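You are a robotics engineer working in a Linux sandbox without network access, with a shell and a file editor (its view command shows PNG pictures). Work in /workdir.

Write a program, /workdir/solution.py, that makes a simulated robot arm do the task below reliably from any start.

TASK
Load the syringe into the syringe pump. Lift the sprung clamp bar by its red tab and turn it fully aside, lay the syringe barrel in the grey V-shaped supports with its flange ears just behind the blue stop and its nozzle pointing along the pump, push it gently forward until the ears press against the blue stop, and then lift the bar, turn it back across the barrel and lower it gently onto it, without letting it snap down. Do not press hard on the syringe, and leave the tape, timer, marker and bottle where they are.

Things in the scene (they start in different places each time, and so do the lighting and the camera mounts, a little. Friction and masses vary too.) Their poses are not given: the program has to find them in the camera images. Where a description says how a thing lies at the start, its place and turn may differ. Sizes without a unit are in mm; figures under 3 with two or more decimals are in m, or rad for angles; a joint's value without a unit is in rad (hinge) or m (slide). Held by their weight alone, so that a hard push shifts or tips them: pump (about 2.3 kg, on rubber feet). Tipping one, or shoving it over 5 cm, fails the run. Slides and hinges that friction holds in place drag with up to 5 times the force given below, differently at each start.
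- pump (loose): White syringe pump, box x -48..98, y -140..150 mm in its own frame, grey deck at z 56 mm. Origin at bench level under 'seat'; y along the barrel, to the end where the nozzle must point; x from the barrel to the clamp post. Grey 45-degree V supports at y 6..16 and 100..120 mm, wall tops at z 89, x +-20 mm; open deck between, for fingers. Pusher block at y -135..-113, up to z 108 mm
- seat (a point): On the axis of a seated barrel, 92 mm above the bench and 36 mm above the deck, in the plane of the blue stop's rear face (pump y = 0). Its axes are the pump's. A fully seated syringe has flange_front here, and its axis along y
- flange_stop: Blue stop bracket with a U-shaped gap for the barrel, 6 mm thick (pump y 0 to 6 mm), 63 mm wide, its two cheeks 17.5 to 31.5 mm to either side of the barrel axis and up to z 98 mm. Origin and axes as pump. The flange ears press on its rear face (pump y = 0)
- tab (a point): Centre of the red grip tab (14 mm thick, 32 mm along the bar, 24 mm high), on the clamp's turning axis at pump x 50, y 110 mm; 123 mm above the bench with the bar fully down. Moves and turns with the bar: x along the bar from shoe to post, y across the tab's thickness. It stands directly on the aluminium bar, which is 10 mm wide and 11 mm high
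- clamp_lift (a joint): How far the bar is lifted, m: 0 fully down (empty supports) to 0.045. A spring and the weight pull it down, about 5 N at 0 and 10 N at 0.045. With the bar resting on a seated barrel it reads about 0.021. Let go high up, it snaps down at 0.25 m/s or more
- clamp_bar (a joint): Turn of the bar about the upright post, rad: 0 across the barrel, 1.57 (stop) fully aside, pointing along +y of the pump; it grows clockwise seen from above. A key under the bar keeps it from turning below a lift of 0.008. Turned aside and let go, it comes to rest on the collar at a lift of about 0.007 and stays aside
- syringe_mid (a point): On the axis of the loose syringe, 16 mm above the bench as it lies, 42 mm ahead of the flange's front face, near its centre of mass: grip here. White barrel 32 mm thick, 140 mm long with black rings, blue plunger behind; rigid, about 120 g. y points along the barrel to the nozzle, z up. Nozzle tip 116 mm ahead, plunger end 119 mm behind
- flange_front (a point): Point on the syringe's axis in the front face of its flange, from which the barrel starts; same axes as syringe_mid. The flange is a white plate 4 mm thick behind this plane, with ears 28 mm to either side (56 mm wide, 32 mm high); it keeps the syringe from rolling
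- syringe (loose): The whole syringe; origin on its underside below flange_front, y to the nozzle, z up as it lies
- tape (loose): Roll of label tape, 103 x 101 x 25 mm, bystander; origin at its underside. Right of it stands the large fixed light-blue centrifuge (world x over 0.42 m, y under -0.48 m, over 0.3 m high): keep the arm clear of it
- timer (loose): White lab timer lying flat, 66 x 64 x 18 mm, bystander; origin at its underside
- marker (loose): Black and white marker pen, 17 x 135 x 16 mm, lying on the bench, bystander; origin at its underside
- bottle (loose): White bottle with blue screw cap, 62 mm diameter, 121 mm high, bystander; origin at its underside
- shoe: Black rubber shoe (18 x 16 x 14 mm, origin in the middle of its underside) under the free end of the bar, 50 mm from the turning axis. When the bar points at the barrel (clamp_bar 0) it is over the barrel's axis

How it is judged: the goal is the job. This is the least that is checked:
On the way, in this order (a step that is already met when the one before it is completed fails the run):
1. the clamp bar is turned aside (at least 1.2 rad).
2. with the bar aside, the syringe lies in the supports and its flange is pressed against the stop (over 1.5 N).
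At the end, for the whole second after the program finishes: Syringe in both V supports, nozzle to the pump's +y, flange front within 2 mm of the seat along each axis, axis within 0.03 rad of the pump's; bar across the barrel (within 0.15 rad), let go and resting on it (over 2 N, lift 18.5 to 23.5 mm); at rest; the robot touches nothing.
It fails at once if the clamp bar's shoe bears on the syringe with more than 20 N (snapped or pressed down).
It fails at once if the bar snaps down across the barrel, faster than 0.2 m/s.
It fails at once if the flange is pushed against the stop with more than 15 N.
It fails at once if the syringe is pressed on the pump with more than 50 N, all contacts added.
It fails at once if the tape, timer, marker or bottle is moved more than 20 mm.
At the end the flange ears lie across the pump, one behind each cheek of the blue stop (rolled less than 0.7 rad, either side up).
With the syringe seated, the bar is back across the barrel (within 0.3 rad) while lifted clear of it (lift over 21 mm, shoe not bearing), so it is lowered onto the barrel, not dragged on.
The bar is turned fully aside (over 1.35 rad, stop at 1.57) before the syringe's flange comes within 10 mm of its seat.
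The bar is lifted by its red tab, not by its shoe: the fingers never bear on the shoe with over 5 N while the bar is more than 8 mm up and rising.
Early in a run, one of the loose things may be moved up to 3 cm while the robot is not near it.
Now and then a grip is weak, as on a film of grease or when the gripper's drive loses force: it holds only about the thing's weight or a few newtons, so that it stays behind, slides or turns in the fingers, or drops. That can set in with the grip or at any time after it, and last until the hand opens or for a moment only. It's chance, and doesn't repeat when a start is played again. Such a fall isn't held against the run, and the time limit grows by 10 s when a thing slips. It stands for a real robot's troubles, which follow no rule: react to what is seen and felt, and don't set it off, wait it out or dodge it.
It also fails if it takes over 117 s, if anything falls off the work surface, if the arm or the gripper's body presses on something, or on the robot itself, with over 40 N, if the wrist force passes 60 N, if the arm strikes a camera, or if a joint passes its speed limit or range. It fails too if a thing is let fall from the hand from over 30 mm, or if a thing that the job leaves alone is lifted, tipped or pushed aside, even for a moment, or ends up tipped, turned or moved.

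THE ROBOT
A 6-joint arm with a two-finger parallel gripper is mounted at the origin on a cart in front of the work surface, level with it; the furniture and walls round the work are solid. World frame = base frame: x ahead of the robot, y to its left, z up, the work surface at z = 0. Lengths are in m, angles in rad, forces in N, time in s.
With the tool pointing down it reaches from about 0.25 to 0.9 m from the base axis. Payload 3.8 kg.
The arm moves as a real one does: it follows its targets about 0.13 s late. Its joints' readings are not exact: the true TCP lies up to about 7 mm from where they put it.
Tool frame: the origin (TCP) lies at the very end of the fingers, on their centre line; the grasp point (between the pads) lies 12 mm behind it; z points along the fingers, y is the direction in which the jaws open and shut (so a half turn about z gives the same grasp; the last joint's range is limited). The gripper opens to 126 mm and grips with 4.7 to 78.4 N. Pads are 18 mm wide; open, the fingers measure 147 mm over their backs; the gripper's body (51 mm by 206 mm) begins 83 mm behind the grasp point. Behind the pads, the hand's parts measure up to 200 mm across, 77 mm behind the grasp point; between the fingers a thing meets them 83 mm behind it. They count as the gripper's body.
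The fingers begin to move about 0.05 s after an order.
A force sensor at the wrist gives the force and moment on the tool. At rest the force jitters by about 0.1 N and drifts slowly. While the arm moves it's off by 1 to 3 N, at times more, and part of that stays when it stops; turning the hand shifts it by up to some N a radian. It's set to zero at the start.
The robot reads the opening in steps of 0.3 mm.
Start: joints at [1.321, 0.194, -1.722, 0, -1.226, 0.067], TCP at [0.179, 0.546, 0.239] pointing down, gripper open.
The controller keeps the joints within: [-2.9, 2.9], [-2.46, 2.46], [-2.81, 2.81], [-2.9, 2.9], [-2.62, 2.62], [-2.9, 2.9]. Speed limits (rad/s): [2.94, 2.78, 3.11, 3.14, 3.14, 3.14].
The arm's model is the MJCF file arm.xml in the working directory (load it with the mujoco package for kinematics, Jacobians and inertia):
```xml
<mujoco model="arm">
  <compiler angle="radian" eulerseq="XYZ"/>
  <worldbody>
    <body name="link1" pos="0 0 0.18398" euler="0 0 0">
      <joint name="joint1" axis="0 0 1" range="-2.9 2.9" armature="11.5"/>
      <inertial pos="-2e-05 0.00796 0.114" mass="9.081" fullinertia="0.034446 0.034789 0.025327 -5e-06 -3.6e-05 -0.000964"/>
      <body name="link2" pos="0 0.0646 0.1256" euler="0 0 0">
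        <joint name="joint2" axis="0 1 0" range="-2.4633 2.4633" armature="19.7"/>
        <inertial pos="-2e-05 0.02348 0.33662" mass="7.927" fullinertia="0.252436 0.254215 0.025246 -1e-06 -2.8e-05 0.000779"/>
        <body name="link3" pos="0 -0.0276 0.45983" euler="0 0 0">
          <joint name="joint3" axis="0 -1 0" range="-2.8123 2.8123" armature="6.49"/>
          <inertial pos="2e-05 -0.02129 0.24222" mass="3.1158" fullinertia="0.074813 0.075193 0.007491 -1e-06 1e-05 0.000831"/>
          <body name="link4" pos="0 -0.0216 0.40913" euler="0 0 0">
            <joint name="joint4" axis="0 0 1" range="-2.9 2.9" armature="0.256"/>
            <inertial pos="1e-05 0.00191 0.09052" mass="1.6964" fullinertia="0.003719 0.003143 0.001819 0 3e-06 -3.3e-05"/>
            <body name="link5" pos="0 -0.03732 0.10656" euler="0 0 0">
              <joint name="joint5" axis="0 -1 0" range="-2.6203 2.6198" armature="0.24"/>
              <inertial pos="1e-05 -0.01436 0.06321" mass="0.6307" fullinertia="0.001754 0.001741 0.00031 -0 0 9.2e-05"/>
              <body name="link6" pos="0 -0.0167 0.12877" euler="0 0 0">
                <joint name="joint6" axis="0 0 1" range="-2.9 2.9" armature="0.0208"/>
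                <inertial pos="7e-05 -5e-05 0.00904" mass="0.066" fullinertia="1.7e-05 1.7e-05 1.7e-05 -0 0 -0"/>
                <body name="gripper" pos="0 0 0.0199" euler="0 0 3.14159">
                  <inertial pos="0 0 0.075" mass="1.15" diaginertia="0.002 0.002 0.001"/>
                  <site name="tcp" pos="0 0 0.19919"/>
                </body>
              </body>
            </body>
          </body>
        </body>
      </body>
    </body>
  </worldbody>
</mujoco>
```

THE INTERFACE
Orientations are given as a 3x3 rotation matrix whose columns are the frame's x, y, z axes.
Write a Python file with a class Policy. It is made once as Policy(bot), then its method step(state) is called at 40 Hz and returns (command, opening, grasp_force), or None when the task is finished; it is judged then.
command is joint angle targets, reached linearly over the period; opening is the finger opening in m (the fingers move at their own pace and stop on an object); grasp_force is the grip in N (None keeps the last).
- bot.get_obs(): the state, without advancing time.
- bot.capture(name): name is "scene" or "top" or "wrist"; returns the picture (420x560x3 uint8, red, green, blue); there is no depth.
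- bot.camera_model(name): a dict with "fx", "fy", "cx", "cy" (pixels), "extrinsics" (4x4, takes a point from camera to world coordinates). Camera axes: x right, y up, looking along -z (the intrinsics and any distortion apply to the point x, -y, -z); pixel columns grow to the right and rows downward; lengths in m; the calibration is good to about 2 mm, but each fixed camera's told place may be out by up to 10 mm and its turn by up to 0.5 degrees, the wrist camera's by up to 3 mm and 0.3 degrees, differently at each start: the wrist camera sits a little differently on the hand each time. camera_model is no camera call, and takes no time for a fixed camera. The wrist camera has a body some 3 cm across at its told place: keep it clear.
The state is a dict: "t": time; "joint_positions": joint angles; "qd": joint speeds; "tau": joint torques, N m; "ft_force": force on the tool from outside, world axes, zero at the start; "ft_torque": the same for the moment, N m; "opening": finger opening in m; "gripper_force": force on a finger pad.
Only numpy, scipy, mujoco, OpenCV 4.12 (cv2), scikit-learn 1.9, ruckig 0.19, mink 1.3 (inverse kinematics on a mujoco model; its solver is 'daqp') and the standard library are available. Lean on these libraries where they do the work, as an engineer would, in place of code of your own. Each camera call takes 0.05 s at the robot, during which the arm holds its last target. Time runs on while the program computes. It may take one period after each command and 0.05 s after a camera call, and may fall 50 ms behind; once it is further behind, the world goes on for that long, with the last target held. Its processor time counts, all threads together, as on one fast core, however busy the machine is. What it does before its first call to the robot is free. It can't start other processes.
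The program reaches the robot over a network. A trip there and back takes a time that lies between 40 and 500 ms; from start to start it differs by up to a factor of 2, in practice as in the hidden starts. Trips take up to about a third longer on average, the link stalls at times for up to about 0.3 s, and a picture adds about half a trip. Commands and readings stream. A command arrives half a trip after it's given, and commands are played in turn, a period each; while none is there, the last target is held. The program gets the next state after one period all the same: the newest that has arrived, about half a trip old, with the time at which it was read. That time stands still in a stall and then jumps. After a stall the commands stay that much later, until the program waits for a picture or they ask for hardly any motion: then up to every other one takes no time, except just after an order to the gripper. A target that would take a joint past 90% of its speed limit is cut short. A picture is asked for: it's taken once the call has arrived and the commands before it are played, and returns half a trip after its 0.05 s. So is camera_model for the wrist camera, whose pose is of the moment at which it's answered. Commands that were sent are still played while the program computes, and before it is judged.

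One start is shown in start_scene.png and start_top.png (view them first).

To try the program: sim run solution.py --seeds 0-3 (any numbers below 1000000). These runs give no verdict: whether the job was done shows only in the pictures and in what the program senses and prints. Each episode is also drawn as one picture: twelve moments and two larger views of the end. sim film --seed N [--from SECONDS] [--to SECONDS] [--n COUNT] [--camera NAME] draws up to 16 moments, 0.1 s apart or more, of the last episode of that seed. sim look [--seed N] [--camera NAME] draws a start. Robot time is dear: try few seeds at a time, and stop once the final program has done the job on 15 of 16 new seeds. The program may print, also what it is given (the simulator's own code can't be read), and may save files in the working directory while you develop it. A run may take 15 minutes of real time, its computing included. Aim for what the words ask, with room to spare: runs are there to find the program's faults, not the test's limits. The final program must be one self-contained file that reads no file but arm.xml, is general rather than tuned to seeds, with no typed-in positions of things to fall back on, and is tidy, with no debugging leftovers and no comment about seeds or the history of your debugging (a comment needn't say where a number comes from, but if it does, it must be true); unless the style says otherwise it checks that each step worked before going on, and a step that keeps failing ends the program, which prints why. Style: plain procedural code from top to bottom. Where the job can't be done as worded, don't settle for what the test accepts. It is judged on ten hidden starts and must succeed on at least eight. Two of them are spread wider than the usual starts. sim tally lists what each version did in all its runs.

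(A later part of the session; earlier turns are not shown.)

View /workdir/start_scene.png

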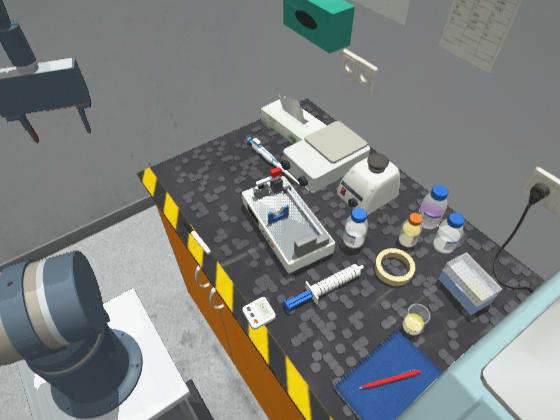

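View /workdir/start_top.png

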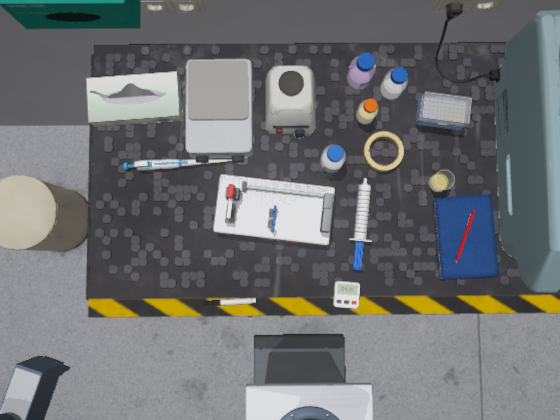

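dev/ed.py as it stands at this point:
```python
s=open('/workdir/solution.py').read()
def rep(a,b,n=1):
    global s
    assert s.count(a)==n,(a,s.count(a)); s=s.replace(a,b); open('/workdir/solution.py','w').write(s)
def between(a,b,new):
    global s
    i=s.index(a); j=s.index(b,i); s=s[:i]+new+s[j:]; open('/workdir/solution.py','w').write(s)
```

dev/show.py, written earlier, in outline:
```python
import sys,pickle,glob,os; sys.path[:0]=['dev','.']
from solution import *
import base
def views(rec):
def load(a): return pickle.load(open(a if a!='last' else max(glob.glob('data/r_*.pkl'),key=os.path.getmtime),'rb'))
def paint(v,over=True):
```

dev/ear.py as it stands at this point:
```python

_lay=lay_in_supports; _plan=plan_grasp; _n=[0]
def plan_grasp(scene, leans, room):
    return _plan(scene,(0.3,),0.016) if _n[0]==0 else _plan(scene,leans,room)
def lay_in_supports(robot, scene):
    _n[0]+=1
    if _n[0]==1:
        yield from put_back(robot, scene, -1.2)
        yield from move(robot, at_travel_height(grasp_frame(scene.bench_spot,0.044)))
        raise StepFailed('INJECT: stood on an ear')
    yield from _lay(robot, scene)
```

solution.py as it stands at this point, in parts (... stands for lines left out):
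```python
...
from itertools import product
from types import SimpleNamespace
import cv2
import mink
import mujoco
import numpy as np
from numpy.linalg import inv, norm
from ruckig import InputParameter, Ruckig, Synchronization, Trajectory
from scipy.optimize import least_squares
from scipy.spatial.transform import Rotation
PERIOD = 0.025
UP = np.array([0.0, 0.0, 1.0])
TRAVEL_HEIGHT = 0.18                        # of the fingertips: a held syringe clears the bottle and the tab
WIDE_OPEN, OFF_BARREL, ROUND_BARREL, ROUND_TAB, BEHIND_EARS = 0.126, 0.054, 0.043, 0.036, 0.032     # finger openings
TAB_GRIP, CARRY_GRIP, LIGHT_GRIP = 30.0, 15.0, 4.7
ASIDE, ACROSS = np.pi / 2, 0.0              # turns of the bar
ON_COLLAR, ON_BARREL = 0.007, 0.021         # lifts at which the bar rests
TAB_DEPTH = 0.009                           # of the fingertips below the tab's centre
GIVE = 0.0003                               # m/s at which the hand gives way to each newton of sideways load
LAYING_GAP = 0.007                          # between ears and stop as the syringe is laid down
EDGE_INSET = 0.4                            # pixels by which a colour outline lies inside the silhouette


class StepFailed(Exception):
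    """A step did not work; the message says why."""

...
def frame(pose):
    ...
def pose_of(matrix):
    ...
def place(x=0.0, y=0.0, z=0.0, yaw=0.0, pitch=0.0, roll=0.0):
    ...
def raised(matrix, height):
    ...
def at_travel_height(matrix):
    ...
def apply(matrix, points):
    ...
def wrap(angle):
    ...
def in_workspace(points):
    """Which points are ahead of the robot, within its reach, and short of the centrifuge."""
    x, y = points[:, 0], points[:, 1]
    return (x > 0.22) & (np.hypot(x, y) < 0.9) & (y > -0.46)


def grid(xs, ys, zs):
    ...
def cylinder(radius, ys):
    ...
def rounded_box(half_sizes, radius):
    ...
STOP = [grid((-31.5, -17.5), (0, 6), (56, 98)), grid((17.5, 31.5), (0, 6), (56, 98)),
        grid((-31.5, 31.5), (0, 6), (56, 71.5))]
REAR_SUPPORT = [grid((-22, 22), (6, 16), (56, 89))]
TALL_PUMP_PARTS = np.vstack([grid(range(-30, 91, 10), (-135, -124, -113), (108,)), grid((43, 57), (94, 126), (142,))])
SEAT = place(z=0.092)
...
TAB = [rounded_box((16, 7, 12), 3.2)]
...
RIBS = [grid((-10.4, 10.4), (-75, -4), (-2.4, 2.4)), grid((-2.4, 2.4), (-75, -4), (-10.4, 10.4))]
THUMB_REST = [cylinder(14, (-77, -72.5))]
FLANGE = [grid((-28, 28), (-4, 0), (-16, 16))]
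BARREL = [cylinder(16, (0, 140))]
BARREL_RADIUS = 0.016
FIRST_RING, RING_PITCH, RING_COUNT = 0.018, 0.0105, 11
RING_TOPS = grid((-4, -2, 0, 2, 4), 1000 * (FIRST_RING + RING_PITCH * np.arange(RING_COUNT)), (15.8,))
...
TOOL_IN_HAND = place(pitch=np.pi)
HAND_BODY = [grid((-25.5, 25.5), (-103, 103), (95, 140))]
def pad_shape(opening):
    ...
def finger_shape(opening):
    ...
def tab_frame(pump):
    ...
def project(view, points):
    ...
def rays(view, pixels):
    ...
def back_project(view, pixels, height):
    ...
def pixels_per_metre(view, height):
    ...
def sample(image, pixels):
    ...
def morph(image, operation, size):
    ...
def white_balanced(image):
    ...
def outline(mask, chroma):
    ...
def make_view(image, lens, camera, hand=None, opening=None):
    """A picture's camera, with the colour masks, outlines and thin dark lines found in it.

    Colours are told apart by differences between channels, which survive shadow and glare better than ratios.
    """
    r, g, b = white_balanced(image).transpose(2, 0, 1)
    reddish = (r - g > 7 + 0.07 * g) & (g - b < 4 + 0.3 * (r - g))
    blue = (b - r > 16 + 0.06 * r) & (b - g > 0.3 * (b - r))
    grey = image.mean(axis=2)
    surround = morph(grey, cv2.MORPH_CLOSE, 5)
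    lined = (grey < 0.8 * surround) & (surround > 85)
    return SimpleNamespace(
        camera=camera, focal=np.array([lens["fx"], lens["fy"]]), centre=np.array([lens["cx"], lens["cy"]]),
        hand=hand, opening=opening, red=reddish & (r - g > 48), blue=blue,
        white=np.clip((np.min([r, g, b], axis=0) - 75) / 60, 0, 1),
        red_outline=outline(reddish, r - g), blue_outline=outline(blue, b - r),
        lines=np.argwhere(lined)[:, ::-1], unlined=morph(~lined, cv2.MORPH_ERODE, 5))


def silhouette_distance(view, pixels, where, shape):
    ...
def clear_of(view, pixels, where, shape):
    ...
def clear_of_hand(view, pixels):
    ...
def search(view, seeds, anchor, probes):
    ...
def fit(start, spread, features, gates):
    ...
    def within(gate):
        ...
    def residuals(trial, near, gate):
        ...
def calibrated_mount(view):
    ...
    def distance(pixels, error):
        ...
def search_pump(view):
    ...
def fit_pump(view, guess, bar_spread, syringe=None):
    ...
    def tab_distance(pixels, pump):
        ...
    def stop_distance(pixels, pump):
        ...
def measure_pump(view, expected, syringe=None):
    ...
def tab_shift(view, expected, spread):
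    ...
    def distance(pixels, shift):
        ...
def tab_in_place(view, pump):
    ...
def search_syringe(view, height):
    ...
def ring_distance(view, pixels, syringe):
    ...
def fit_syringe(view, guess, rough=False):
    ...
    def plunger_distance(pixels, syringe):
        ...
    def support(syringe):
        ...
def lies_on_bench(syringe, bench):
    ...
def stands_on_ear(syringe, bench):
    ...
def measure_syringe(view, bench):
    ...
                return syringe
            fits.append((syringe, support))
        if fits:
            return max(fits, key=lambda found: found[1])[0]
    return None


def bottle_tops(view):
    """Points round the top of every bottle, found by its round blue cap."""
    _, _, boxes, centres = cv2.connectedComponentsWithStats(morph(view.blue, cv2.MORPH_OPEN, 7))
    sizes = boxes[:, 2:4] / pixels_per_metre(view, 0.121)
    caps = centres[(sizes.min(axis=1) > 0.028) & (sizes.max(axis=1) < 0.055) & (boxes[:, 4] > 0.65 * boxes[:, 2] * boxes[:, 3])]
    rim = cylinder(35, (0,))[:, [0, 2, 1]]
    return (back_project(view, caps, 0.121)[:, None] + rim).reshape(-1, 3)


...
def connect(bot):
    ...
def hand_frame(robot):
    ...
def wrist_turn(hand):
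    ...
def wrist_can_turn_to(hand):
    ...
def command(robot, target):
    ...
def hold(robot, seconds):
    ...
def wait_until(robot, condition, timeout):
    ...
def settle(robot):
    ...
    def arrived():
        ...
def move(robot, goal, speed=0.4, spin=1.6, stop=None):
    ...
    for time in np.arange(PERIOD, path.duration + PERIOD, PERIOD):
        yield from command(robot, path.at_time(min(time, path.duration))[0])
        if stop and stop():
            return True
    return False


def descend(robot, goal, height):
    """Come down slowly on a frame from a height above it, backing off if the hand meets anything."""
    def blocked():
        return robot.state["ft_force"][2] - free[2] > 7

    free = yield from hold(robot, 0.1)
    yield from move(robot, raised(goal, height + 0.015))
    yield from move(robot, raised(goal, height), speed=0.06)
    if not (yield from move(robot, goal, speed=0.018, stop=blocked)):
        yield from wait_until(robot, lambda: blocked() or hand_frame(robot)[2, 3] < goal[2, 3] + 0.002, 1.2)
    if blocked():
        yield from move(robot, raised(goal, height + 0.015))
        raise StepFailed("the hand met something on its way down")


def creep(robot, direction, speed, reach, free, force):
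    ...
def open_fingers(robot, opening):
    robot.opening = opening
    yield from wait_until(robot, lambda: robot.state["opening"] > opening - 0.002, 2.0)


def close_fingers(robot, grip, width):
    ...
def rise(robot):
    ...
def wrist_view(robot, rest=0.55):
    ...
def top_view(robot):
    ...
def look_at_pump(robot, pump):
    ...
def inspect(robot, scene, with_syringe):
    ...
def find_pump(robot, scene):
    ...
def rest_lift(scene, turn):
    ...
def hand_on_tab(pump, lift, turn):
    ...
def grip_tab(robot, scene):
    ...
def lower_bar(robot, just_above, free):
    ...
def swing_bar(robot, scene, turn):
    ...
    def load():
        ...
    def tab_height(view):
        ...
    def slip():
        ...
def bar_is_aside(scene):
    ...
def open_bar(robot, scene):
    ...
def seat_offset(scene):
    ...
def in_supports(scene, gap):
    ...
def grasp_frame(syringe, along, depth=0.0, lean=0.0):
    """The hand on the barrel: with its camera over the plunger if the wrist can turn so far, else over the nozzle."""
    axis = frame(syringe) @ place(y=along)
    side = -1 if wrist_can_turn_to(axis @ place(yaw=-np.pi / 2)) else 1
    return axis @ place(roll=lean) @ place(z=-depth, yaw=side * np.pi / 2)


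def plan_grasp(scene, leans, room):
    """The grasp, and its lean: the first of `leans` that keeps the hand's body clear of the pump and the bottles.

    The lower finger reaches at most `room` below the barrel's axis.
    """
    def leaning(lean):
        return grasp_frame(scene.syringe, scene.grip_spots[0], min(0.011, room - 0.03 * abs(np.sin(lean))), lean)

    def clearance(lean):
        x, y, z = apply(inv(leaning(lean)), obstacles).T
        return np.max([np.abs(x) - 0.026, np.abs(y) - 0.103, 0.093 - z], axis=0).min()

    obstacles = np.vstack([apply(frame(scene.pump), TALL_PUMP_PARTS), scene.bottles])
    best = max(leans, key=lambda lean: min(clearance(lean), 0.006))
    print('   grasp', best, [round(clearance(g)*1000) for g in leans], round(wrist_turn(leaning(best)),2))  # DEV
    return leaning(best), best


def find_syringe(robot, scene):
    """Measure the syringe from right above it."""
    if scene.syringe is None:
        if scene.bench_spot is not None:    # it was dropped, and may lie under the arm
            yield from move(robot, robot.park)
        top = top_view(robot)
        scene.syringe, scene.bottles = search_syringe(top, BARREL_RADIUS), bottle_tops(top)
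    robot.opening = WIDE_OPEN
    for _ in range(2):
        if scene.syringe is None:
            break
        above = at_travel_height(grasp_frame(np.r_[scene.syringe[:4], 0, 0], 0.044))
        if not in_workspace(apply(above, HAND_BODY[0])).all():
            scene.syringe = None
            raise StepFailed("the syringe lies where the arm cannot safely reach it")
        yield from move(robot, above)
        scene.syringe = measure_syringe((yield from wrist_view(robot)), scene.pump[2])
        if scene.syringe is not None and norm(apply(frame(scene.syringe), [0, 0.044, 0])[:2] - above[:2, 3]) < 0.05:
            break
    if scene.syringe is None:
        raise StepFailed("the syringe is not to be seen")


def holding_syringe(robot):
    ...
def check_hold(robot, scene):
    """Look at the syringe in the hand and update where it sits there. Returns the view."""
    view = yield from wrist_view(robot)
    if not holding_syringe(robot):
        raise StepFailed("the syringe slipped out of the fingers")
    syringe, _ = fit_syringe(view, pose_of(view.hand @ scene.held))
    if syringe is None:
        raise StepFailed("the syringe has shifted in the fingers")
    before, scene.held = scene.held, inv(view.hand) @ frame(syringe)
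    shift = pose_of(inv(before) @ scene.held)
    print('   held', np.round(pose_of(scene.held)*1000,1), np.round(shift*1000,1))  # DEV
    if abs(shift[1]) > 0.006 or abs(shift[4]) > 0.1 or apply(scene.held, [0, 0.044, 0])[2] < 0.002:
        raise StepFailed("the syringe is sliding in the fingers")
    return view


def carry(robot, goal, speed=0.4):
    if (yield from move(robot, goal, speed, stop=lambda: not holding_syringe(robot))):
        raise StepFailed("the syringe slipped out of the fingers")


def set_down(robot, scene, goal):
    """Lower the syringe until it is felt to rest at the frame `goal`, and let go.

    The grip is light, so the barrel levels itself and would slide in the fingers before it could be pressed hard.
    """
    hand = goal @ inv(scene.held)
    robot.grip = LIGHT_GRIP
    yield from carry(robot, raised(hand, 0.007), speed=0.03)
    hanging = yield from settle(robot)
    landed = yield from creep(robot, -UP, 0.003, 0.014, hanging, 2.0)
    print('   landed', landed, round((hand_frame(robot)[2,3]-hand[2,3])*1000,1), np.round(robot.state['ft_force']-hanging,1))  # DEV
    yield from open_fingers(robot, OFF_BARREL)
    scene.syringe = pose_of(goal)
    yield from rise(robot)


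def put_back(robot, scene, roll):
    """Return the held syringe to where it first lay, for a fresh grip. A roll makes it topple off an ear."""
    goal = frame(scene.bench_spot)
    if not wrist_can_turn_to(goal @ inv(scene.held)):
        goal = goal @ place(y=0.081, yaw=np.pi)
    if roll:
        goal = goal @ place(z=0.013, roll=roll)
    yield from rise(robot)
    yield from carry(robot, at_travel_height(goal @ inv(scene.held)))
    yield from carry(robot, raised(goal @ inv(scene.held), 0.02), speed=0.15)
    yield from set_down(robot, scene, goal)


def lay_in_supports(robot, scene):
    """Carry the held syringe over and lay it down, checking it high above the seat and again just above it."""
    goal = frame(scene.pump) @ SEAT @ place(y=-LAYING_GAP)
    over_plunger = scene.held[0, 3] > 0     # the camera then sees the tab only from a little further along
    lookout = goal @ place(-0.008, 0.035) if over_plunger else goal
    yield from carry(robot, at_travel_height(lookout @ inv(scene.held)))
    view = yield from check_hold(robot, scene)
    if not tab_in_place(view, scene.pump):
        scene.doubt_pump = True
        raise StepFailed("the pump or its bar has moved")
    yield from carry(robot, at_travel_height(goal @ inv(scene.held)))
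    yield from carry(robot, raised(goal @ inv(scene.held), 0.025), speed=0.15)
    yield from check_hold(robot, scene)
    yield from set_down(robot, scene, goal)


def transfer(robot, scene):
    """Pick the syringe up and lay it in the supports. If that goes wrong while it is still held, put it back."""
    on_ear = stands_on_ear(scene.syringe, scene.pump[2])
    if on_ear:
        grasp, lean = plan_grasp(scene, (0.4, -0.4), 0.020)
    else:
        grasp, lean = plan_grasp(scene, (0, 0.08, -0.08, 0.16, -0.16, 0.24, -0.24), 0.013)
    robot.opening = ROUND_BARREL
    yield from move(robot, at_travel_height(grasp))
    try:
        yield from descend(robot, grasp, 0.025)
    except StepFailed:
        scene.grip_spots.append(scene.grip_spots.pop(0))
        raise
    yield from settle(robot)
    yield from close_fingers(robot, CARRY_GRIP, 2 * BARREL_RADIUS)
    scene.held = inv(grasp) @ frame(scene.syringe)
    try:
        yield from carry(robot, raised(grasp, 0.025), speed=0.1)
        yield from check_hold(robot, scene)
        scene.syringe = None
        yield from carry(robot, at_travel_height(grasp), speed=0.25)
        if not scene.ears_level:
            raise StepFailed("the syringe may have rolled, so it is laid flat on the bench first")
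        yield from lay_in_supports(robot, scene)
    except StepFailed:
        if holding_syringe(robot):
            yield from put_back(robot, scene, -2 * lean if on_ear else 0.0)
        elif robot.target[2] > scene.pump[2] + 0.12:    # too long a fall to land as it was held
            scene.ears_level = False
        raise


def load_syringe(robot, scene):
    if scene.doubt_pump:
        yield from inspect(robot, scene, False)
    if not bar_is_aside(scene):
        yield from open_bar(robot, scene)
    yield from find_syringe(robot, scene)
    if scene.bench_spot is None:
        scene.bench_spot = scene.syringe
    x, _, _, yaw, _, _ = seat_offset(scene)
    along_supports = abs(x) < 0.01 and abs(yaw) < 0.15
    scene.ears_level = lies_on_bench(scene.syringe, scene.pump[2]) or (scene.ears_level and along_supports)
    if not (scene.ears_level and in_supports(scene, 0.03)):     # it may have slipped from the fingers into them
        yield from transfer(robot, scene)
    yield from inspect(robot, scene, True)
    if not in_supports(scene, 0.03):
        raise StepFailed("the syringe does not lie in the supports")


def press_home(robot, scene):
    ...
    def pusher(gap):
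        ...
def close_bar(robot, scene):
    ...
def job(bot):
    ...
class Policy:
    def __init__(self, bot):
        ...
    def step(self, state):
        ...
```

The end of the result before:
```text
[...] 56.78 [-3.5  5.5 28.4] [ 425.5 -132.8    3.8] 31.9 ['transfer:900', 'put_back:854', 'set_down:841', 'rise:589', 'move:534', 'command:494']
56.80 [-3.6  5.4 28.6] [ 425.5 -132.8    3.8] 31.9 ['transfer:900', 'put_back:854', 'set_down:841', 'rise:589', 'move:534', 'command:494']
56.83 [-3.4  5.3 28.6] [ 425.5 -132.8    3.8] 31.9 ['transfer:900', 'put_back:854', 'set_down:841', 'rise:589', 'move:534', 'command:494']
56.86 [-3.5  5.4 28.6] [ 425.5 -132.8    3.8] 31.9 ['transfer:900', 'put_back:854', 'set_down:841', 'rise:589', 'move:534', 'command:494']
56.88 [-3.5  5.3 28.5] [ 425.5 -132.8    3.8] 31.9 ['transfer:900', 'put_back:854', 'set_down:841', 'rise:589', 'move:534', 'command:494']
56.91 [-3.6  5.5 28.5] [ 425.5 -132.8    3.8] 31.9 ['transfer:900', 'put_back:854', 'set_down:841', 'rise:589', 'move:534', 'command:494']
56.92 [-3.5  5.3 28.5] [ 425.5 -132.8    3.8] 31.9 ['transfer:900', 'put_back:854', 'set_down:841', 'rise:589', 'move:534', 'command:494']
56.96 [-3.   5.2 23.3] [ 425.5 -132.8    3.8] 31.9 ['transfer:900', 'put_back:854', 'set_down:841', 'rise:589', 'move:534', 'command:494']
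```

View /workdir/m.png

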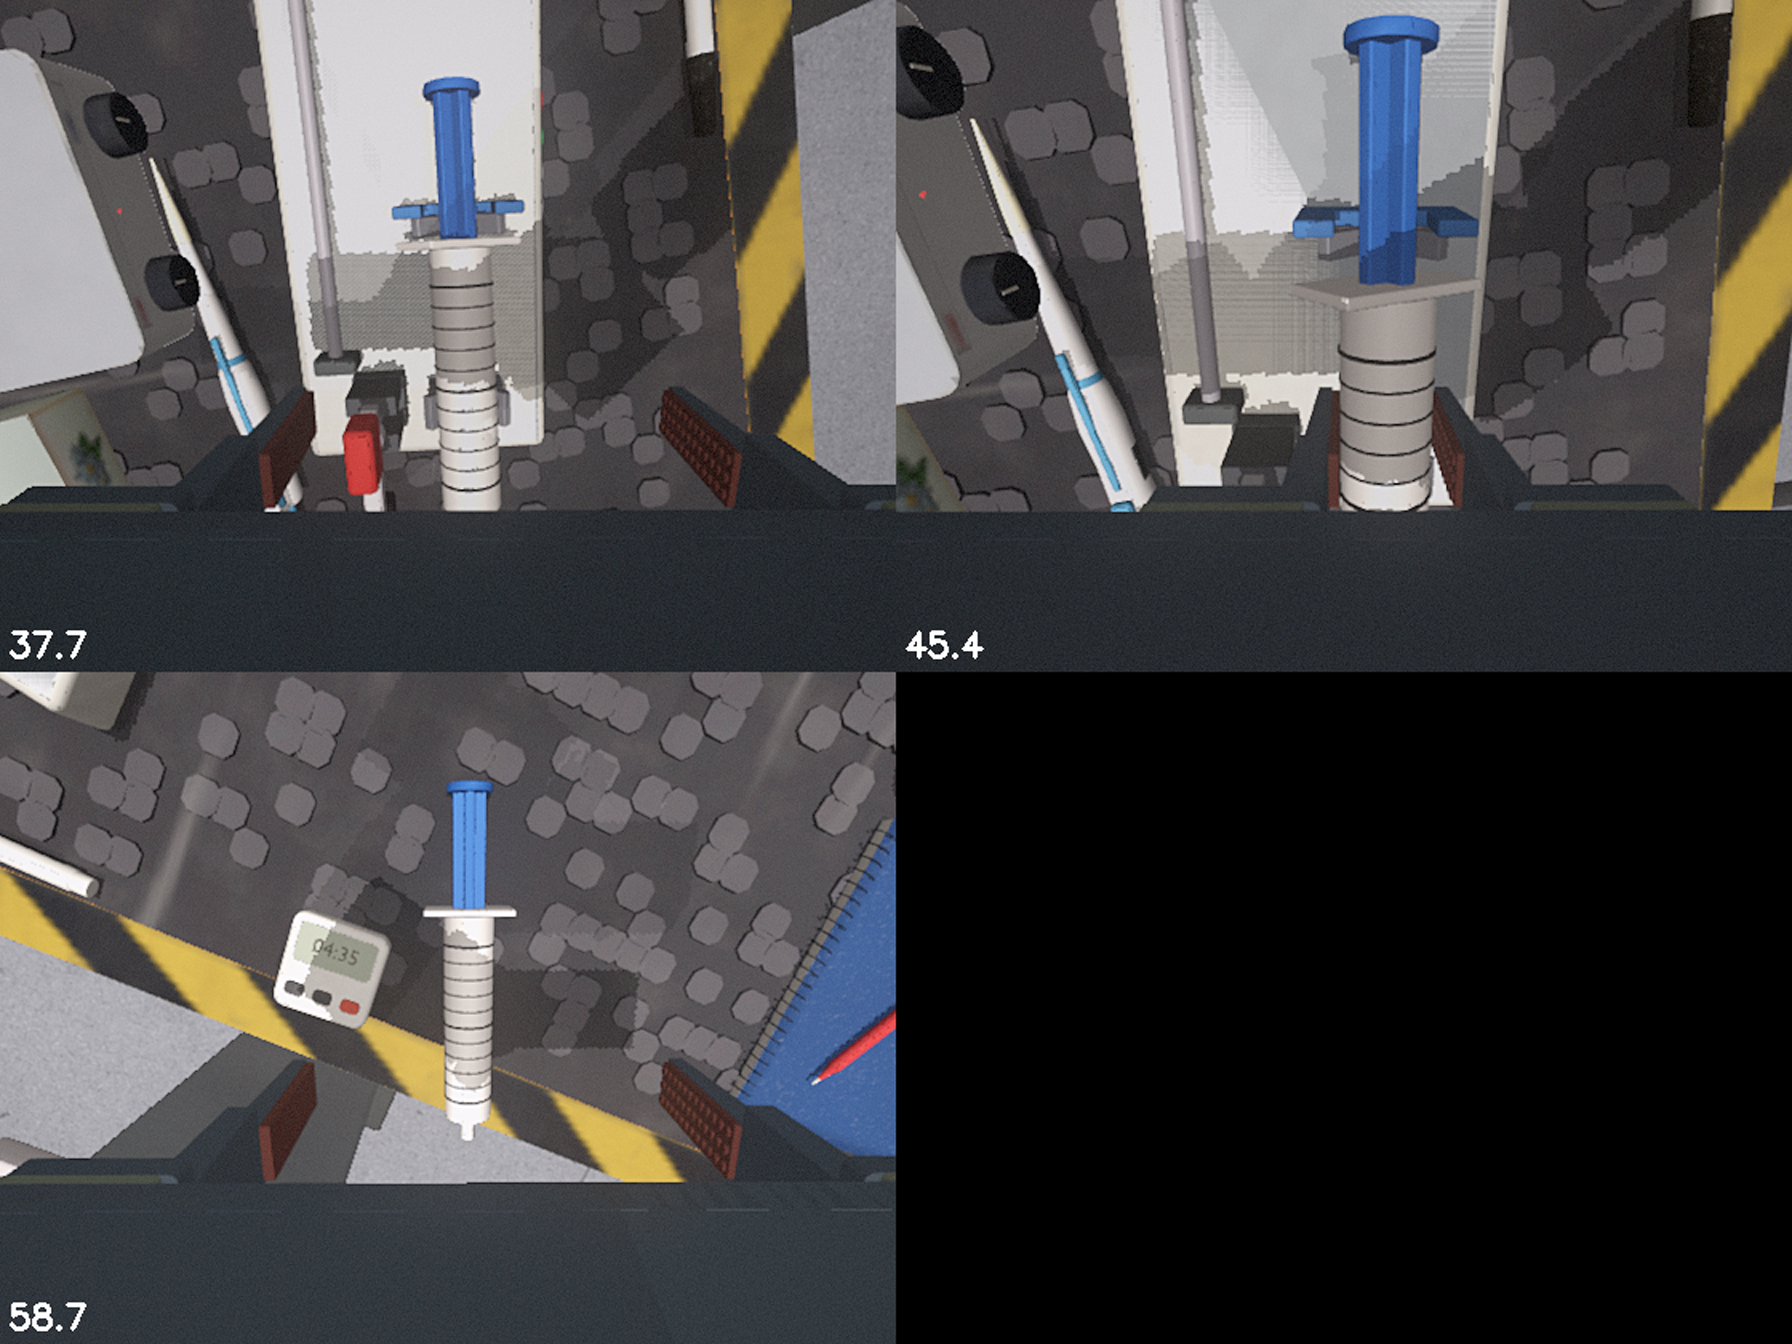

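```bash
cd /workdir && python - <<'E'
import sys; sys.path.insert(0,'dev')
from ed import *
between("def plan_grasp","def find_syringe",'''def clearance(scene, hand):
    """The room, up to an ample 6 mm, that the hand's body and the wrist have from pump, bottles and centrifuge."""
    obstacles = np.vstack([apply(frame(scene.pump), TALL_PUMP_PARTS), scene.bottles])
    x, y, z = apply(inv(hand), obstacles).T
    body = np.max([np.abs(x) - 0.026, np.abs(y) - 0.103, 0.093 - z], axis=0).min()
    wrist = apply(hand, [0, 0, 0.35])[1] - 0.08 - CENTRIFUGE_SIDE
    return min(body, wrist, 0.006)


def plan_grasp(scene, leans, room):
    """The grasp with the first of `leans` that keeps clear of things, and that lean.

    The lower finger reaches at most `room` below the barrel's axis.
    """
    grasps = [(grasp_frame(scene.syringe, scene.grip_spots[0], min(0.011, room - 0.03 * abs(lean)), lean), lean)
              for lean in leans]
    print('   grasp', [round(clearance(scene,g[0])*1000) for g in grasps], round(wrist_turn(grasps[0][0]),2))  # DEV
    return max(grasps, key=lambda grasp: clearance(scene, grasp[0]))


''')
between("def set_down","def lay_in_supports",'''def set_down(robot, scene, goal):
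    """Lower the syringe until it is felt to rest at the frame `goal`, and let go.

    The grip is light, so the barrel levels itself and would slide in the fingers before it could be pressed hard.
    """
    hanging = yield from settle(robot)
    robot.grip = LIGHT_GRIP
    yield from carry(robot, raised(goal @ inv(scene.held), 0.007), speed=0.03)
    force = yield from settle(robot)
    if force[2] - hanging[2] < 2.5:
        above_bench = robot.target[2] - scene.pump[2]
        yield from creep(robot, -UP, 0.003, min(0.014, above_bench - 0.002), force, 2.0)
    print('   landed', round((hand_frame(robot)[2,3]-(goal@inv(scene.held))[2,3])*1000,1), np.round(force-hanging,1), np.round(robot.state['ft_force']-hanging,1))  # DEV
    yield from open_fingers(robot, OFF_BARREL)
    scene.syringe = pose_of(goal)
    yield from rise(robot)


def put_back(robot, scene, rolls):
    """Return the held syringe to where it first lay, either way round, with the first of `rolls` that has room."""
    to_hand = inv(scene.held)
    goals = [frame(scene.bench_spot) @ way_round @ place(z=0.016 * abs(roll), roll=roll)
             for roll in rolls for way_round in (place(), place(y=0.081, yaw=np.pi))]
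    goal = max((goal for goal in goals if wrist_can_turn_to(goal @ to_hand)),
               key=lambda goal: clearance(scene, goal @ to_hand))
    yield from rise(robot)
    yield from carry(robot, at_travel_height(goal @ to_hand))
    yield from carry(robot, raised(goal @ to_hand, 0.02), speed=0.15)
    yield from set_down(robot, scene, goal)


''')
rep('''    on_ear = stands_on_ear(scene.syringe, scene.pump[2])
    if on_ear:
        grasp, lean = plan_grasp(scene, (0.4, -0.4), 0.020)
    else:
        grasp, lean = plan_grasp(scene, (0, 0.08, -0.08, 0.16, -0.16, 0.24, -0.24), 0.013)
''','''    if stands_on_ear(scene.syringe, scene.pump[2]):
        grasp, lean = plan_grasp(scene, (0.4, -0.4), 0.020)
        rolls = [-2 * lean]     # put back leaning the other way, it topples on to its flat side
    else:
        grasp, _ = plan_grasp(scene, LEANS, 0.013)
        rolls = LEANS
''')
rep("put_back(robot, scene, -2 * lean if on_ear else 0.0)","put_back(robot, scene, rolls)")
rep('''LAYING_GAP =''','''LEANS = 0, 0.08, -0.08, 0.16, -0.16, 0.24, -0.24    # of the hand about the barrel, in order of preference
CENTRIFUGE_SIDE = -0.48                     # world y that the arm must not pass
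LAYING_GAP =''')
rep("& (y > -0.46)","& (y > CENTRIFUGE_SIDE + 0.02)")
rep('''    robot.opening = opening
    yield from wait_until(robot, lambda: robot.state["opening"] > opening''','''    robot.opening, robot.grip = opening, CARRY_GRIP
    yield from wait_until(robot, lambda: robot.state["opening"] > opening''')
E
sed -i 's/put_back(robot, scene, -1.2)/put_back(robot, scene, [-1.2])/' dev/ear.py
mk(){ sed "s/COND/$2/; s/DELAY/$3/g; s/OPEN/$4/" dev/inj.tmpl > dev/inj_$1.py; cat solution.py $5 dev/inj_$1.py dev/rec.py > dev/t_$1.py; }
mk a "False" 5 0.038 dev/ear.py
sim run dev/t_a.py --seeds 4 | grep -v "   tab\|search"
```

```text
seed 4: stopped at 44.62 s: the force at the wrist passed 60 N (44.62 s, 1.02 s of it while the program computed)
  peaks (forces smoothed over 0.04 s; joint_speed as a share of its limit): {'wrist_N': 61.82, 'joint_speed': 0.75}
  printed:
       pump [ 547.1  257.3    5.4 -158.2    0.     0.     0.    -0.8] 151 169
      2.9 s  find pump: done
       gripped [-1.2 -8.9  3. ]
       lag 0.8 18 [-0.1 -0.1] [ 0.9  0.3 -6. ]
       rested -2.6 -3.5 [ 4.3  2.7 -2.5]
       pump [ 547.1  257.2    4.7 -158.2    0.     0.     7.7 1584.8] 131 172
     18.5 s  open bar: done
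       syringe [ 466.5 -114.6   19.3 1987.7    0.    -0. ] 134 478 433 676.0
       grasp [6] 0.64
       syringe [ 466.5 -115.4   43.6 1984.3    0.     0.7] 248 548 606 919.0
       held [  43.6   -0.3    5.3 1567.9    2.5 -300. ] [-0.7  0.4 -1.5 -3.5  1.5  0. ]
       landed -6.0 [-0.   0.  -0.2] [-0.3  0.2  0.9]
     40.3 s  load syringe: INJECT: stood on an ear
       syringe [ 455.2  -79.2   18.6 2006.     0.     0. ] 133 467 421 661.0
       grasp [6, 6, 6, 6, 6, 6, 6] 0.59
seed 4 drawn, picture: /workdir/pics/film_24_4.png
1 run
```

```bash
cd /workdir && sim film --seed 4 --from 33 --to 44.6 --n 16 --camera scene; sim film --seed 4 --from 40.5 --to 44.6 --n 9 --camera wrist
```

```text
picture: /workdir/pics/part_1_4.png
picture: /workdir/pics/part_2_4.png
```

View /workdir/pics/part_1_4.png

View /workdir/pics/part_2_4.png

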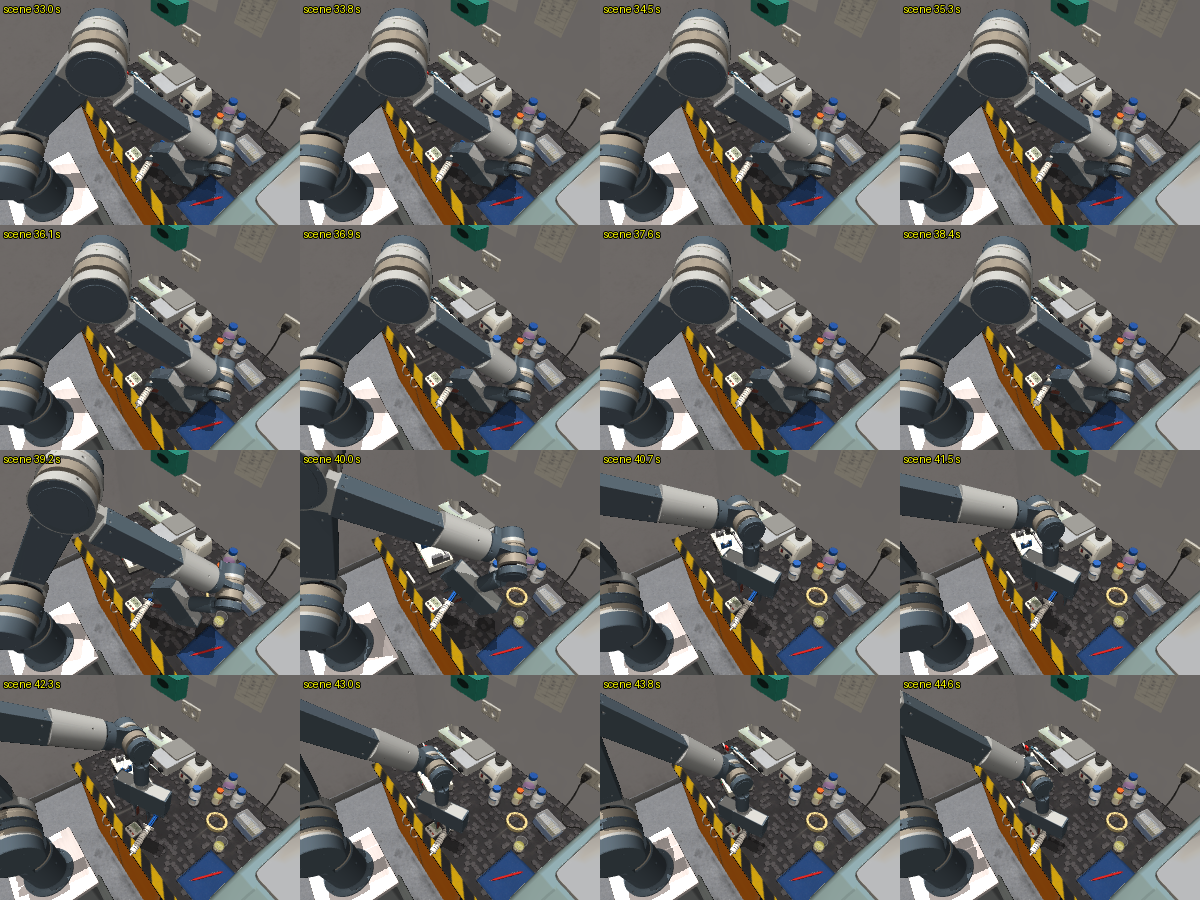

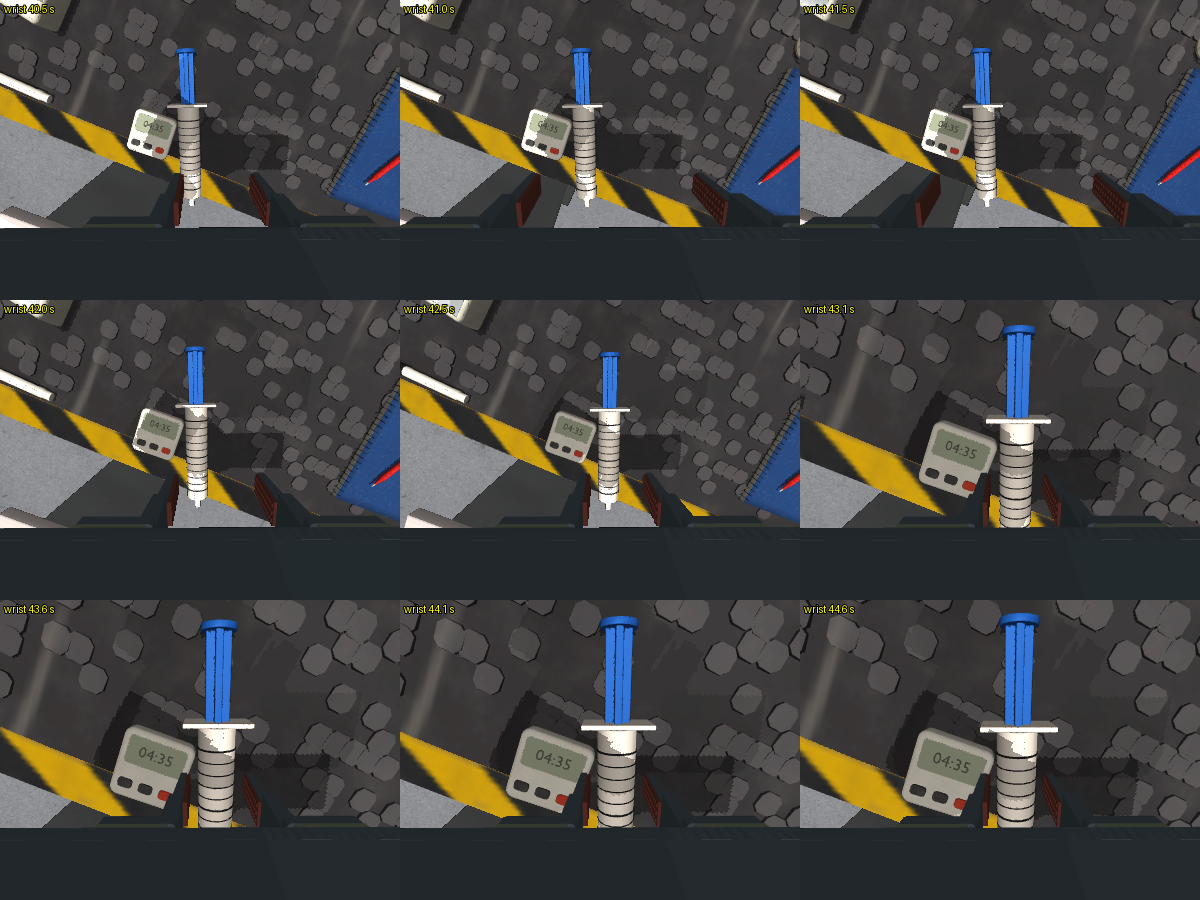

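```bash
cd /workdir && cat > dev/clut2.py <<'E'
import sys,io,contextlib,glob; sys.path.insert(0,'dev')
from show import *
for f in sorted(glob.glob('data/r_22[123]*.pkl')):
    V=views(load(f)); out=[]
    for v in V:
        if v.hand is None or v.opening<0.1 or v.hand[1,3]>0.02: continue
        with contextlib.redirect_stdout(io.StringIO()): s=measure_syringe(v,0.004)
        if s is None or s[2]>0.04: continue
        g=v.im.mean(2); med=np.median(g[:280])
        P=grid((-31,-24,24,31),np.arange(35,86,3),(0,)); b=sample(g,project(v,apply(frame(s),P))[None])[0]
        bar=sample(g,project(v,apply(frame(s),grid((-6,0,6),np.arange(12,130,10.5),(15,))))[None])[0]
        out.append('med %d max %.2f barrel %.2f..%.2f'%(med,b.max()/med,np.percentile(bar,10)/med,bar.max()/med))
    print(f[-11:-4],' | '.join(out[:3]))
E
python dev/clut2.py
```

```text
2216148 med 98 max 1.35 barrel 1.76..2.54
2218043 med 91 max 1.32 barrel 1.75..2.72
2218966 med 97 max 1.37 barrel 1.83..2.62 | med 97 max 1.32 barrel 1.82..2.63
2219610 med 94 max 1.31 barrel 2.46..2.64
2225477 med 82 max 1.44 barrel 2.78..3.06
2225527 med 89 max 1.81 barrel 1.93..2.76
2225535 med 98 max 1.40 barrel 2.02..2.60
2227101 med 82 max 1.41 barrel 2.78..3.06
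2227171 med 80 max 1.36 barrel 3.03..3.19
2227227 med 84 max 1.35 barrel 2.21..2.67
2227482 med 87 max 1.29 barrel 2.57..2.90 | med 87 max 1.25 barrel 2.56..2.88 | med 88 max 1.24 barrel 2.55..2.87
2229128 med 82 max 1.38 barrel 2.98..3.07 | med 77 max 1.35 barrel 3.01..3.19
2230238 med 98 max 0.99 barrel 1.72..2.58 | med 95 max 1.07 barrel 1.72..2.67 | med 94 max 1.42 barrel 1.74..2.71
2231073 med 69 max 1.38 barrel 3.05..3.16
2233222 med 98 max 1.01 barrel 1.71..2.58
2233610 med 88 max 1.05 barrel 2.32..2.81
2234103 med 76 max 1.39 barrel 2.91..3.01
2236170 med 88 max 1.06 barrel 2.31..2.81 | med 89 max 1.65 barrel 2.30..2.79
```

```bash
cd /workdir && python - <<'E'
import sys; sys.path.insert(0,'dev')
from ed import *
rep("hand=hand, opening=opening, red=reddish & (r - g > 48), blue=blue,","hand=hand, opening=opening, red=reddish & (r - g > 48), blue=blue, grey=grey,")
rep('''def bottle_tops(''','''def cluttered(view, syringe, along):
    """Whether anything much brighter than the bench lies where the fingers go to grip the barrel."""
    spots = apply(frame(syringe), grid((-32, -25, 25, 32), 1000 * along + np.arange(-10, 11, 4), (0,)))
    return np.mean(sample(view.grey, project(view, spots)[None]) > 1.55 * np.median(view.grey)) > 0.05


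def bottle_tops(''')
rep('''def descend(robot, goal, height):''','''def descend(robot, goal, height, speed=0.018):''')
rep("move(robot, goal, speed=0.018, stop=blocked)","move(robot, goal, speed, stop=blocked)")
rep('robot.state["ft_force"][2] - free[2] > 7','robot.state["ft_force"][2] - free[2] > 5')
rep('"""Measure the syringe from right above it."""','"""Measure the syringe from right above it. Returns that view."""')
rep('''        scene.syringe = measure_syringe((yield from wrist_view(robot)), scene.pump[2])
''','''        view = yield from wrist_view(robot)
        scene.syringe = measure_syringe(view, scene.pump[2])
''')
rep('''        raise StepFailed("the syringe is not to be seen")
''','''        raise StepFailed("the syringe is not to be seen")
    return view
''')
rep("    yield from find_syringe(robot, scene)","    view = yield from find_syringe(robot, scene)")
rep("yield from transfer(robot, scene)","yield from transfer(robot, scene, view)")
rep('''def transfer(robot, scene):
    """Pick the syringe up and lay it in the supports. If that goes wrong while it is still held, put it back."""
    if stands_on_ear''','''def pick_up(robot, scene, view):
    """Grip the barrel. Returns the rolls with which it may be put back."""
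    scene.grip_spots.sort(key=lambda along: cluttered(view, scene.syringe, along))
    strayed = norm(scene.syringe[:3] - scene.bench_spot[:3]) > 0.008
    wary = strayed or cluttered(view, scene.syringe, scene.grip_spots[0])
    print('   spot', scene.grip_spots, strayed, wary)  # DEV
    if stands_on_ear''')
rep("descend(robot, grasp, 0.025)","descend(robot, grasp, 0.024, 0.005 if wary else 0.018)")
rep('''    scene.held = inv(grasp) @ frame(scene.syringe)
    try:
''','''    scene.held = inv(grasp) @ frame(scene.syringe)
    return rolls


def transfer(robot, scene, view):
    """Take the syringe to the supports. If that goes wrong while it is still held, put it back."""
    rolls = yield from pick_up(robot, scene, view)
    grasp = frame(robot.target)
    try:
''')
E
sed -i 's/np.median(g\[:280\])/np.median(g)/' dev/clut2.py; python dev/clut2.py
```

```text
2216148 med 89 max 1.49 barrel 1.95..2.80
2218043 med 77 max 1.57 barrel 2.07..3.22
2218966 med 86 max 1.54 barrel 2.06..2.95 | med 86 max 1.49 barrel 2.05..2.95
2219610 med 82 max 1.49 barrel 2.81..3.02
2225477 med 78 max 1.53 barrel 2.94..3.24
2225527 med 81 max 1.97 barrel 2.10..3.00
2225535 med 88 max 1.55 barrel 2.24..2.89
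2227101 med 78 max 1.49 barrel 2.94..3.24
2227171 med 73 max 1.49 barrel 3.32..3.49
2227227 med 78 max 1.45 barrel 2.36..2.86
2227482 med 96 max 1.16 barrel 2.32..2.61 | med 97 max 1.13 barrel 2.31..2.59 | med 97 max 1.12 barrel 2.30..2.59
2229128 med 90 max 1.26 barrel 2.72..2.80 | med 83 max 1.26 barrel 2.82..2.98
2230238 med 93 max 1.05 barrel 1.82..2.73 | med 90 max 1.13 barrel 1.82..2.83 | med 89 max 1.50 barrel 1.83..2.87
2231073 med 60 max 1.58 barrel 3.51..3.63
2233222 med 93 max 1.07 barrel 1.81..2.73
2233610 med 80 max 1.14 barrel 2.53..3.07
2234103 med 67 max 1.58 barrel 3.32..3.43
2236170 med 80 max 1.16 barrel 2.52..3.07 | med 82 max 1.79 barrel 2.50..3.04
```

```bash
cd /workdir && python - <<'E'
import sys; sys.path.insert(0,'dev')
from ed import *
rep('''    return np.mean(sample(view.grey, project(view, spots)[None]) > 1.55 * np.median(view.grey)) > 0.05
''','''    bench = np.median(view.grey[:len(view.grey) * 2 // 3])      # the hand fills the rest of the picture
    return np.mean(sample(view.grey, project(view, spots)[None]) > 1.55 * bench) > 0.05
''')
E
cat > dev/ear.py <<'E'

_lay=lay_in_supports; _plan=plan_grasp; _n=[0]
def plan_grasp(scene, leans, room):
    return _plan(scene,(-0.35,),0.016) if _n[0]==0 else _plan(scene,leans,room)
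def lay_in_supports(robot, scene):
    _n[0]+=1
    if _n[0]==1:
        hand=frame(scene.bench_spot)@place(x=-0.03,z=0.062,roll=1.5)@inv(scene.held)
        yield from move(robot, at_travel_height(hand),spin=1.0); yield from move(robot, hand,speed=0.1); yield from settle(robot)
        yield from open_fingers(robot,0.1); yield from hold(robot,0.3)
        yield from move(robot, hand@place(z=0.04)); yield from rise(robot)
        yield from move(robot, at_travel_height(grasp_frame(scene.bench_spot,0.044)),spin=1.0)
        scene.syringe=scene.bench_spot
        raise StepFailed('INJECT: stood on an ear')
    yield from _lay(robot, scene)
E
mk(){ sed "s/COND/$2/; s/DELAY/$3/g; s/OPEN/$4/" dev/inj.tmpl > dev/inj_$1.py; cat solution.py $5 dev/inj_$1.py dev/rec.py > dev/t_$1.py; }
mk a "False" 5 0.038 dev/ear.py
mk c "'close_bar' in names and 'swing_bar' in names and 'cut_short' in fr['swing_bar']" 25 0.02
sim run dev/t_a.py --seeds 4 | grep -v "   tab\|search"; sim run dev/t_c.py --seeds 5
```

```text
seed 4: ran (90.0 s, 1.59 s of it while the program computed)
  peaks (forces smoothed over 0.04 s; joint_speed as a share of its limit): {'wrist_N': 11.73, 'joint_speed': 0.77}
  printed:
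       pump [ 547.   257.3    5.5 -158.8    0.     0.     0.    -0.7] 151 168
      2.9 s  find pump: done
       gripped [-0.9 -8.7  3. ]
       lag 0.7 16 [-0.  -0.1] [ 1.6  0.7 -5.9]
       rested -2.5 -3.4 [ 5.2  2.4 -0.9]
       pump [ 547.3  257.3    4.7 -159.     0.     0.     7.5 1585.5] 128 170
     18.3 s  open bar: done
       syringe [ 466.4 -114.6   18.9 1986.2    0.    -0. ] 135 464 424 656.0
       spot [0.044, 0.06, 0.076] False False
       grasp [6] 0.63
       syringe [ 465.7 -114.6   43.4 1989.1    0.     0.5] 160 546 601 827.0
       held [  43.3    0.     4.6 1573.5    1.8  350. ] [ 0.3  0.7 -0.9  3.1  0.8 -0. ]
     36.4 s  load syringe: INJECT: stood on an ear
       syringe [ 483.2 -156.9   19.3 1814.4    0.    -0. ] 130 453 417 653.0
       spot [0.044, 0.06, 0.076] True True
       grasp [6, 6, 6, 6, 6, 6, 6] 0.53
       syringe [ 482.3 -157.2   43.  1816.     0.     0.4] 265 478 548 859.0
       held [  42.8   -0.1    9.2 1572.4    1.1   -0. ] [-0.1  1.2 -1.8  1.6  1.1 -0. ]
       syringe [ 543.1  286.5  187.8 -160.7    0.     1.5] 257 464 569 840.0
       held [  42.4   -0.1    8.3 1571.2    1.1   -0. ] [ 0.   0.4 -0.9 -1.2 -0.1 -0. ]
       syringe [ 546.   249.6  120.9 -158.5    0.     1.1] 264 474 567 865.0
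       held [  42.5   -0.1    8.4 1572.3    2.4   -0. ] [-0.  -0.1  0.1  1.2  1.3 -0. ]
       landed -2.2 [-0.1  0.4 -0.3] [-0.3 -0.3  3.3]
       syringe [ 546.2  248.8   97.9 -158.2    0.     0. ] 184 749 692 1020.0
       pump [ 547.5  257.4    4.8 -158.7    0.     0.     8.  1581.5] 118 86
       in seat [ 0.  -8.7  1.1  0.5  0.   0. ]
     60.0 s  load syringe: done
       pressed 6.6 [ 0.8 -0.1 -0.1]
       syringe [ 547.6  257.9   97.8 -157.7    0.    -0. ] 184 782 766 1118.0
       pump [ 547.5  257.3    4.5 -158.2    0.     0.     8.4 1586.9] 112 48
       in seat [ 0.   0.6  1.3  0.5  0.  -0. ]
     72.0 s  press home: done
       gripped [-0.3  0.8 -0.9]
       lag 0.6 40 [-0.7 -0.4] [ 3.3  4.1 -7.7]
       rested -2.4 -3.7 [ 2.5  4.3 -4.5]
       syringe [ 548.   258.8   97.2 -160.9    0.     0. ] 152 637 658 725.375
       pump [ 547.8  258.3    5.  -158.2    0.     0.    21.9   -3.6] 167 46
       in seat [ 0.1  0.5  0.2 -2.7  0.   0. ]
     88.4 s  close bar: done
    The syringe is loaded and clamped.
    saved data/r_2239092.pkl
seed 4 drawn, picture: /workdir/pics/film_25_4.png
1 run
seed 5: ran (105.67 s, 2.11 s of it while the program computed)
  peaks (forces smoothed over 0.04 s; joint_speed as a share of its limit): {'wrist_N': 12.31, 'joint_speed': 0.73}
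  printed:
       pump [491.9 255.9   5.1 -78.2   0.    0.    0.   -0.9] 152 172
      3.0 s  find pump: done
       tab [ 0.2 -0.6  1.5] 143
       tab [ 0.   0.  -0.2] 57
       gripped [-0.1 -4.2  1.4]
       tab [ 0.   0.  -0.4] 58
       tab [ 0.   0.  -0.6] 60
       lag 0.5 16 [-0.  -0.1] [ 2.9  1.  -6.1]
       rested -2.6 -3.4 [ 5.4  2.3 -2.8]
       pump [ 492.   256.3    4.4  -79.7    0.     0.     7.2 1575.1] 113 176
     18.9 s  open bar: done
       search 2.98
       search 2.93
       syringe [ 483.1 -153.3   33.6 2544.9  -69.1    0. ] 157 457 425 646.0
       syringe [ 536.6  -75.8   23.4 -596.4    0.     0. ] 100 0 0 -2.0
       syringe [ 481.8 -155.8   31.4 2537.1  177.1    0. ] 191 200 465 205.25
       syringe [ 539.   -71.5   33.7 -591.   162.    -0. ] 102 0 0 -16.0
       syringe [ 482.7 -155.6   17.9 2561.  -306.9    0. ] 197 114 304 82.66796875
       syringe [ 538.2  -73.8   18.6 -601.   -89.5    0. ] 107 0 0 -8.0
       spot [0.044, 0.06, 0.076] False False
       grasp [6, 6] 1.26
       syringe [ 486.  -160.9   43.8 2521.4    0.     0.9] 237 510 528 810.0
       held [  38.2   -0.1   -8.1 1576.1   73.  -399.4] [ -6.3   5.8 -14.8 -23.6  69.3   1.6]
       landed -5.8 [-0.1  0.4  0.4] [-0.3  0.  -0.1]
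     40.4 s  load syringe: the syringe is sliding in the fingers
       search 2.97
       syringe [ 464.1 -139.6   19.6 2564.     0.     0. ] 134 481 428 694.0
       spot [0.044, 0.06, 0.076] True True
       grasp [6, 6, 6, 6, 6, 6, 6] 1.29
       syringe [ 463.9 -140.9   43.3 2565.4    0.     1.1] 269 477 536 851.0
       held [  42.8   -0.3    9.2 1572.5    0.3   -0. ] [-0.3  1.2 -1.8  1.7  0.3 -0. ]
       syringe [485.9 285.7 188.5 -79.4   0.    0.1] 262 460 543 841.0
       held [  42.5   -0.3    8.4 1571.8    0.1   -0. ] [ 0.   0.3 -0.8 -0.6 -0.2 -0. ]
       tab [0.2 0.1 1. ] 89
       syringe [491.  249.  120.5 -80.1   0.    1.4] 267 478 546 855.0
       held [  42.5   -0.3    8.4 1571.5    1.1   -0. ] [ 0.  -0.   0.  -0.4  1.   0. ]
       landed 3.7 [ 0.1 -0.3  0.2] [-0.6 -0.8  5.1]
       syringe [491.3 248.8  97.2 -80.6   0.    0. ] 186 786 724 1060.0
       pump [ 491.8  256.7    4.5  -80.7    0.     0.     7.7 1570.6] 112 87
       in seat [ 0.2 -7.9  0.7  0.1  0.   0. ]
     63.6 s  load syringe: done
       pressed 8.4 [ 0.9 -0.3 -0.3]
       syringe [492.4 256.6  97.7 -78.8   0.    0. ] 185 785 740 1139.0
       pump [ 492.2  256.3    4.4  -79.3    0.     0.     8.1 1577.3] 111 49
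       in seat [0.2 0.4 1.3 0.4 0.  0. ]
     75.8 s  press home: done
       tab [1.1 0.6 0.6] 144
       tab [ 0.   0.  -0.6] 58
       gripped [ 2.7 -2.9 -0. ]
       tab [0. 0. 0.] 58
       INJECT at 82.5667
       tab [ 0.   0.  -8.5] 9
       syringe [491.7 256.4  97.5 -77.1   0.    0. ] 185 758 692 1088.0
       pump [ 491.3  256.1    0.7  -79.9    0.     0.    11.8 1287.3] 112 48
       in seat [0.4 0.4 4.8 2.8 0.  0. ]
     86.8 s  close bar: the tab slipped in the fingers
       tab [1.7 0.7 0.1] 142
       tab [ 0.   0.  -0.1] 58
       gripped [-0.5  0.7 -0.8]
       tab [0.  0.  0.1] 58
       tab [ 0.   0.  -0.1] 57
       lag 0.1 70 [ 0.3 -0. ] [ 5.2  5.5 -7.2]
       rested -2.4 -3.7 [ 1.7  3.9 -3.3]
       syringe [492.2 257.7  96.3 -80.8   0.    0. ] 152 699 745 807.875
       pump [492.2 257.2   2.9 -79.3   0.    0.   23.3  -3. ] 169 49
       in seat [ 0.   0.5  1.4 -1.5  0.   0. ]
    104.1 s  close bar: done
    The syringe is loaded and clamped.
    saved data/r_2239964.pkl
seed 5 drawn, picture: /workdir/pics/film_26_5.png
1 run
```

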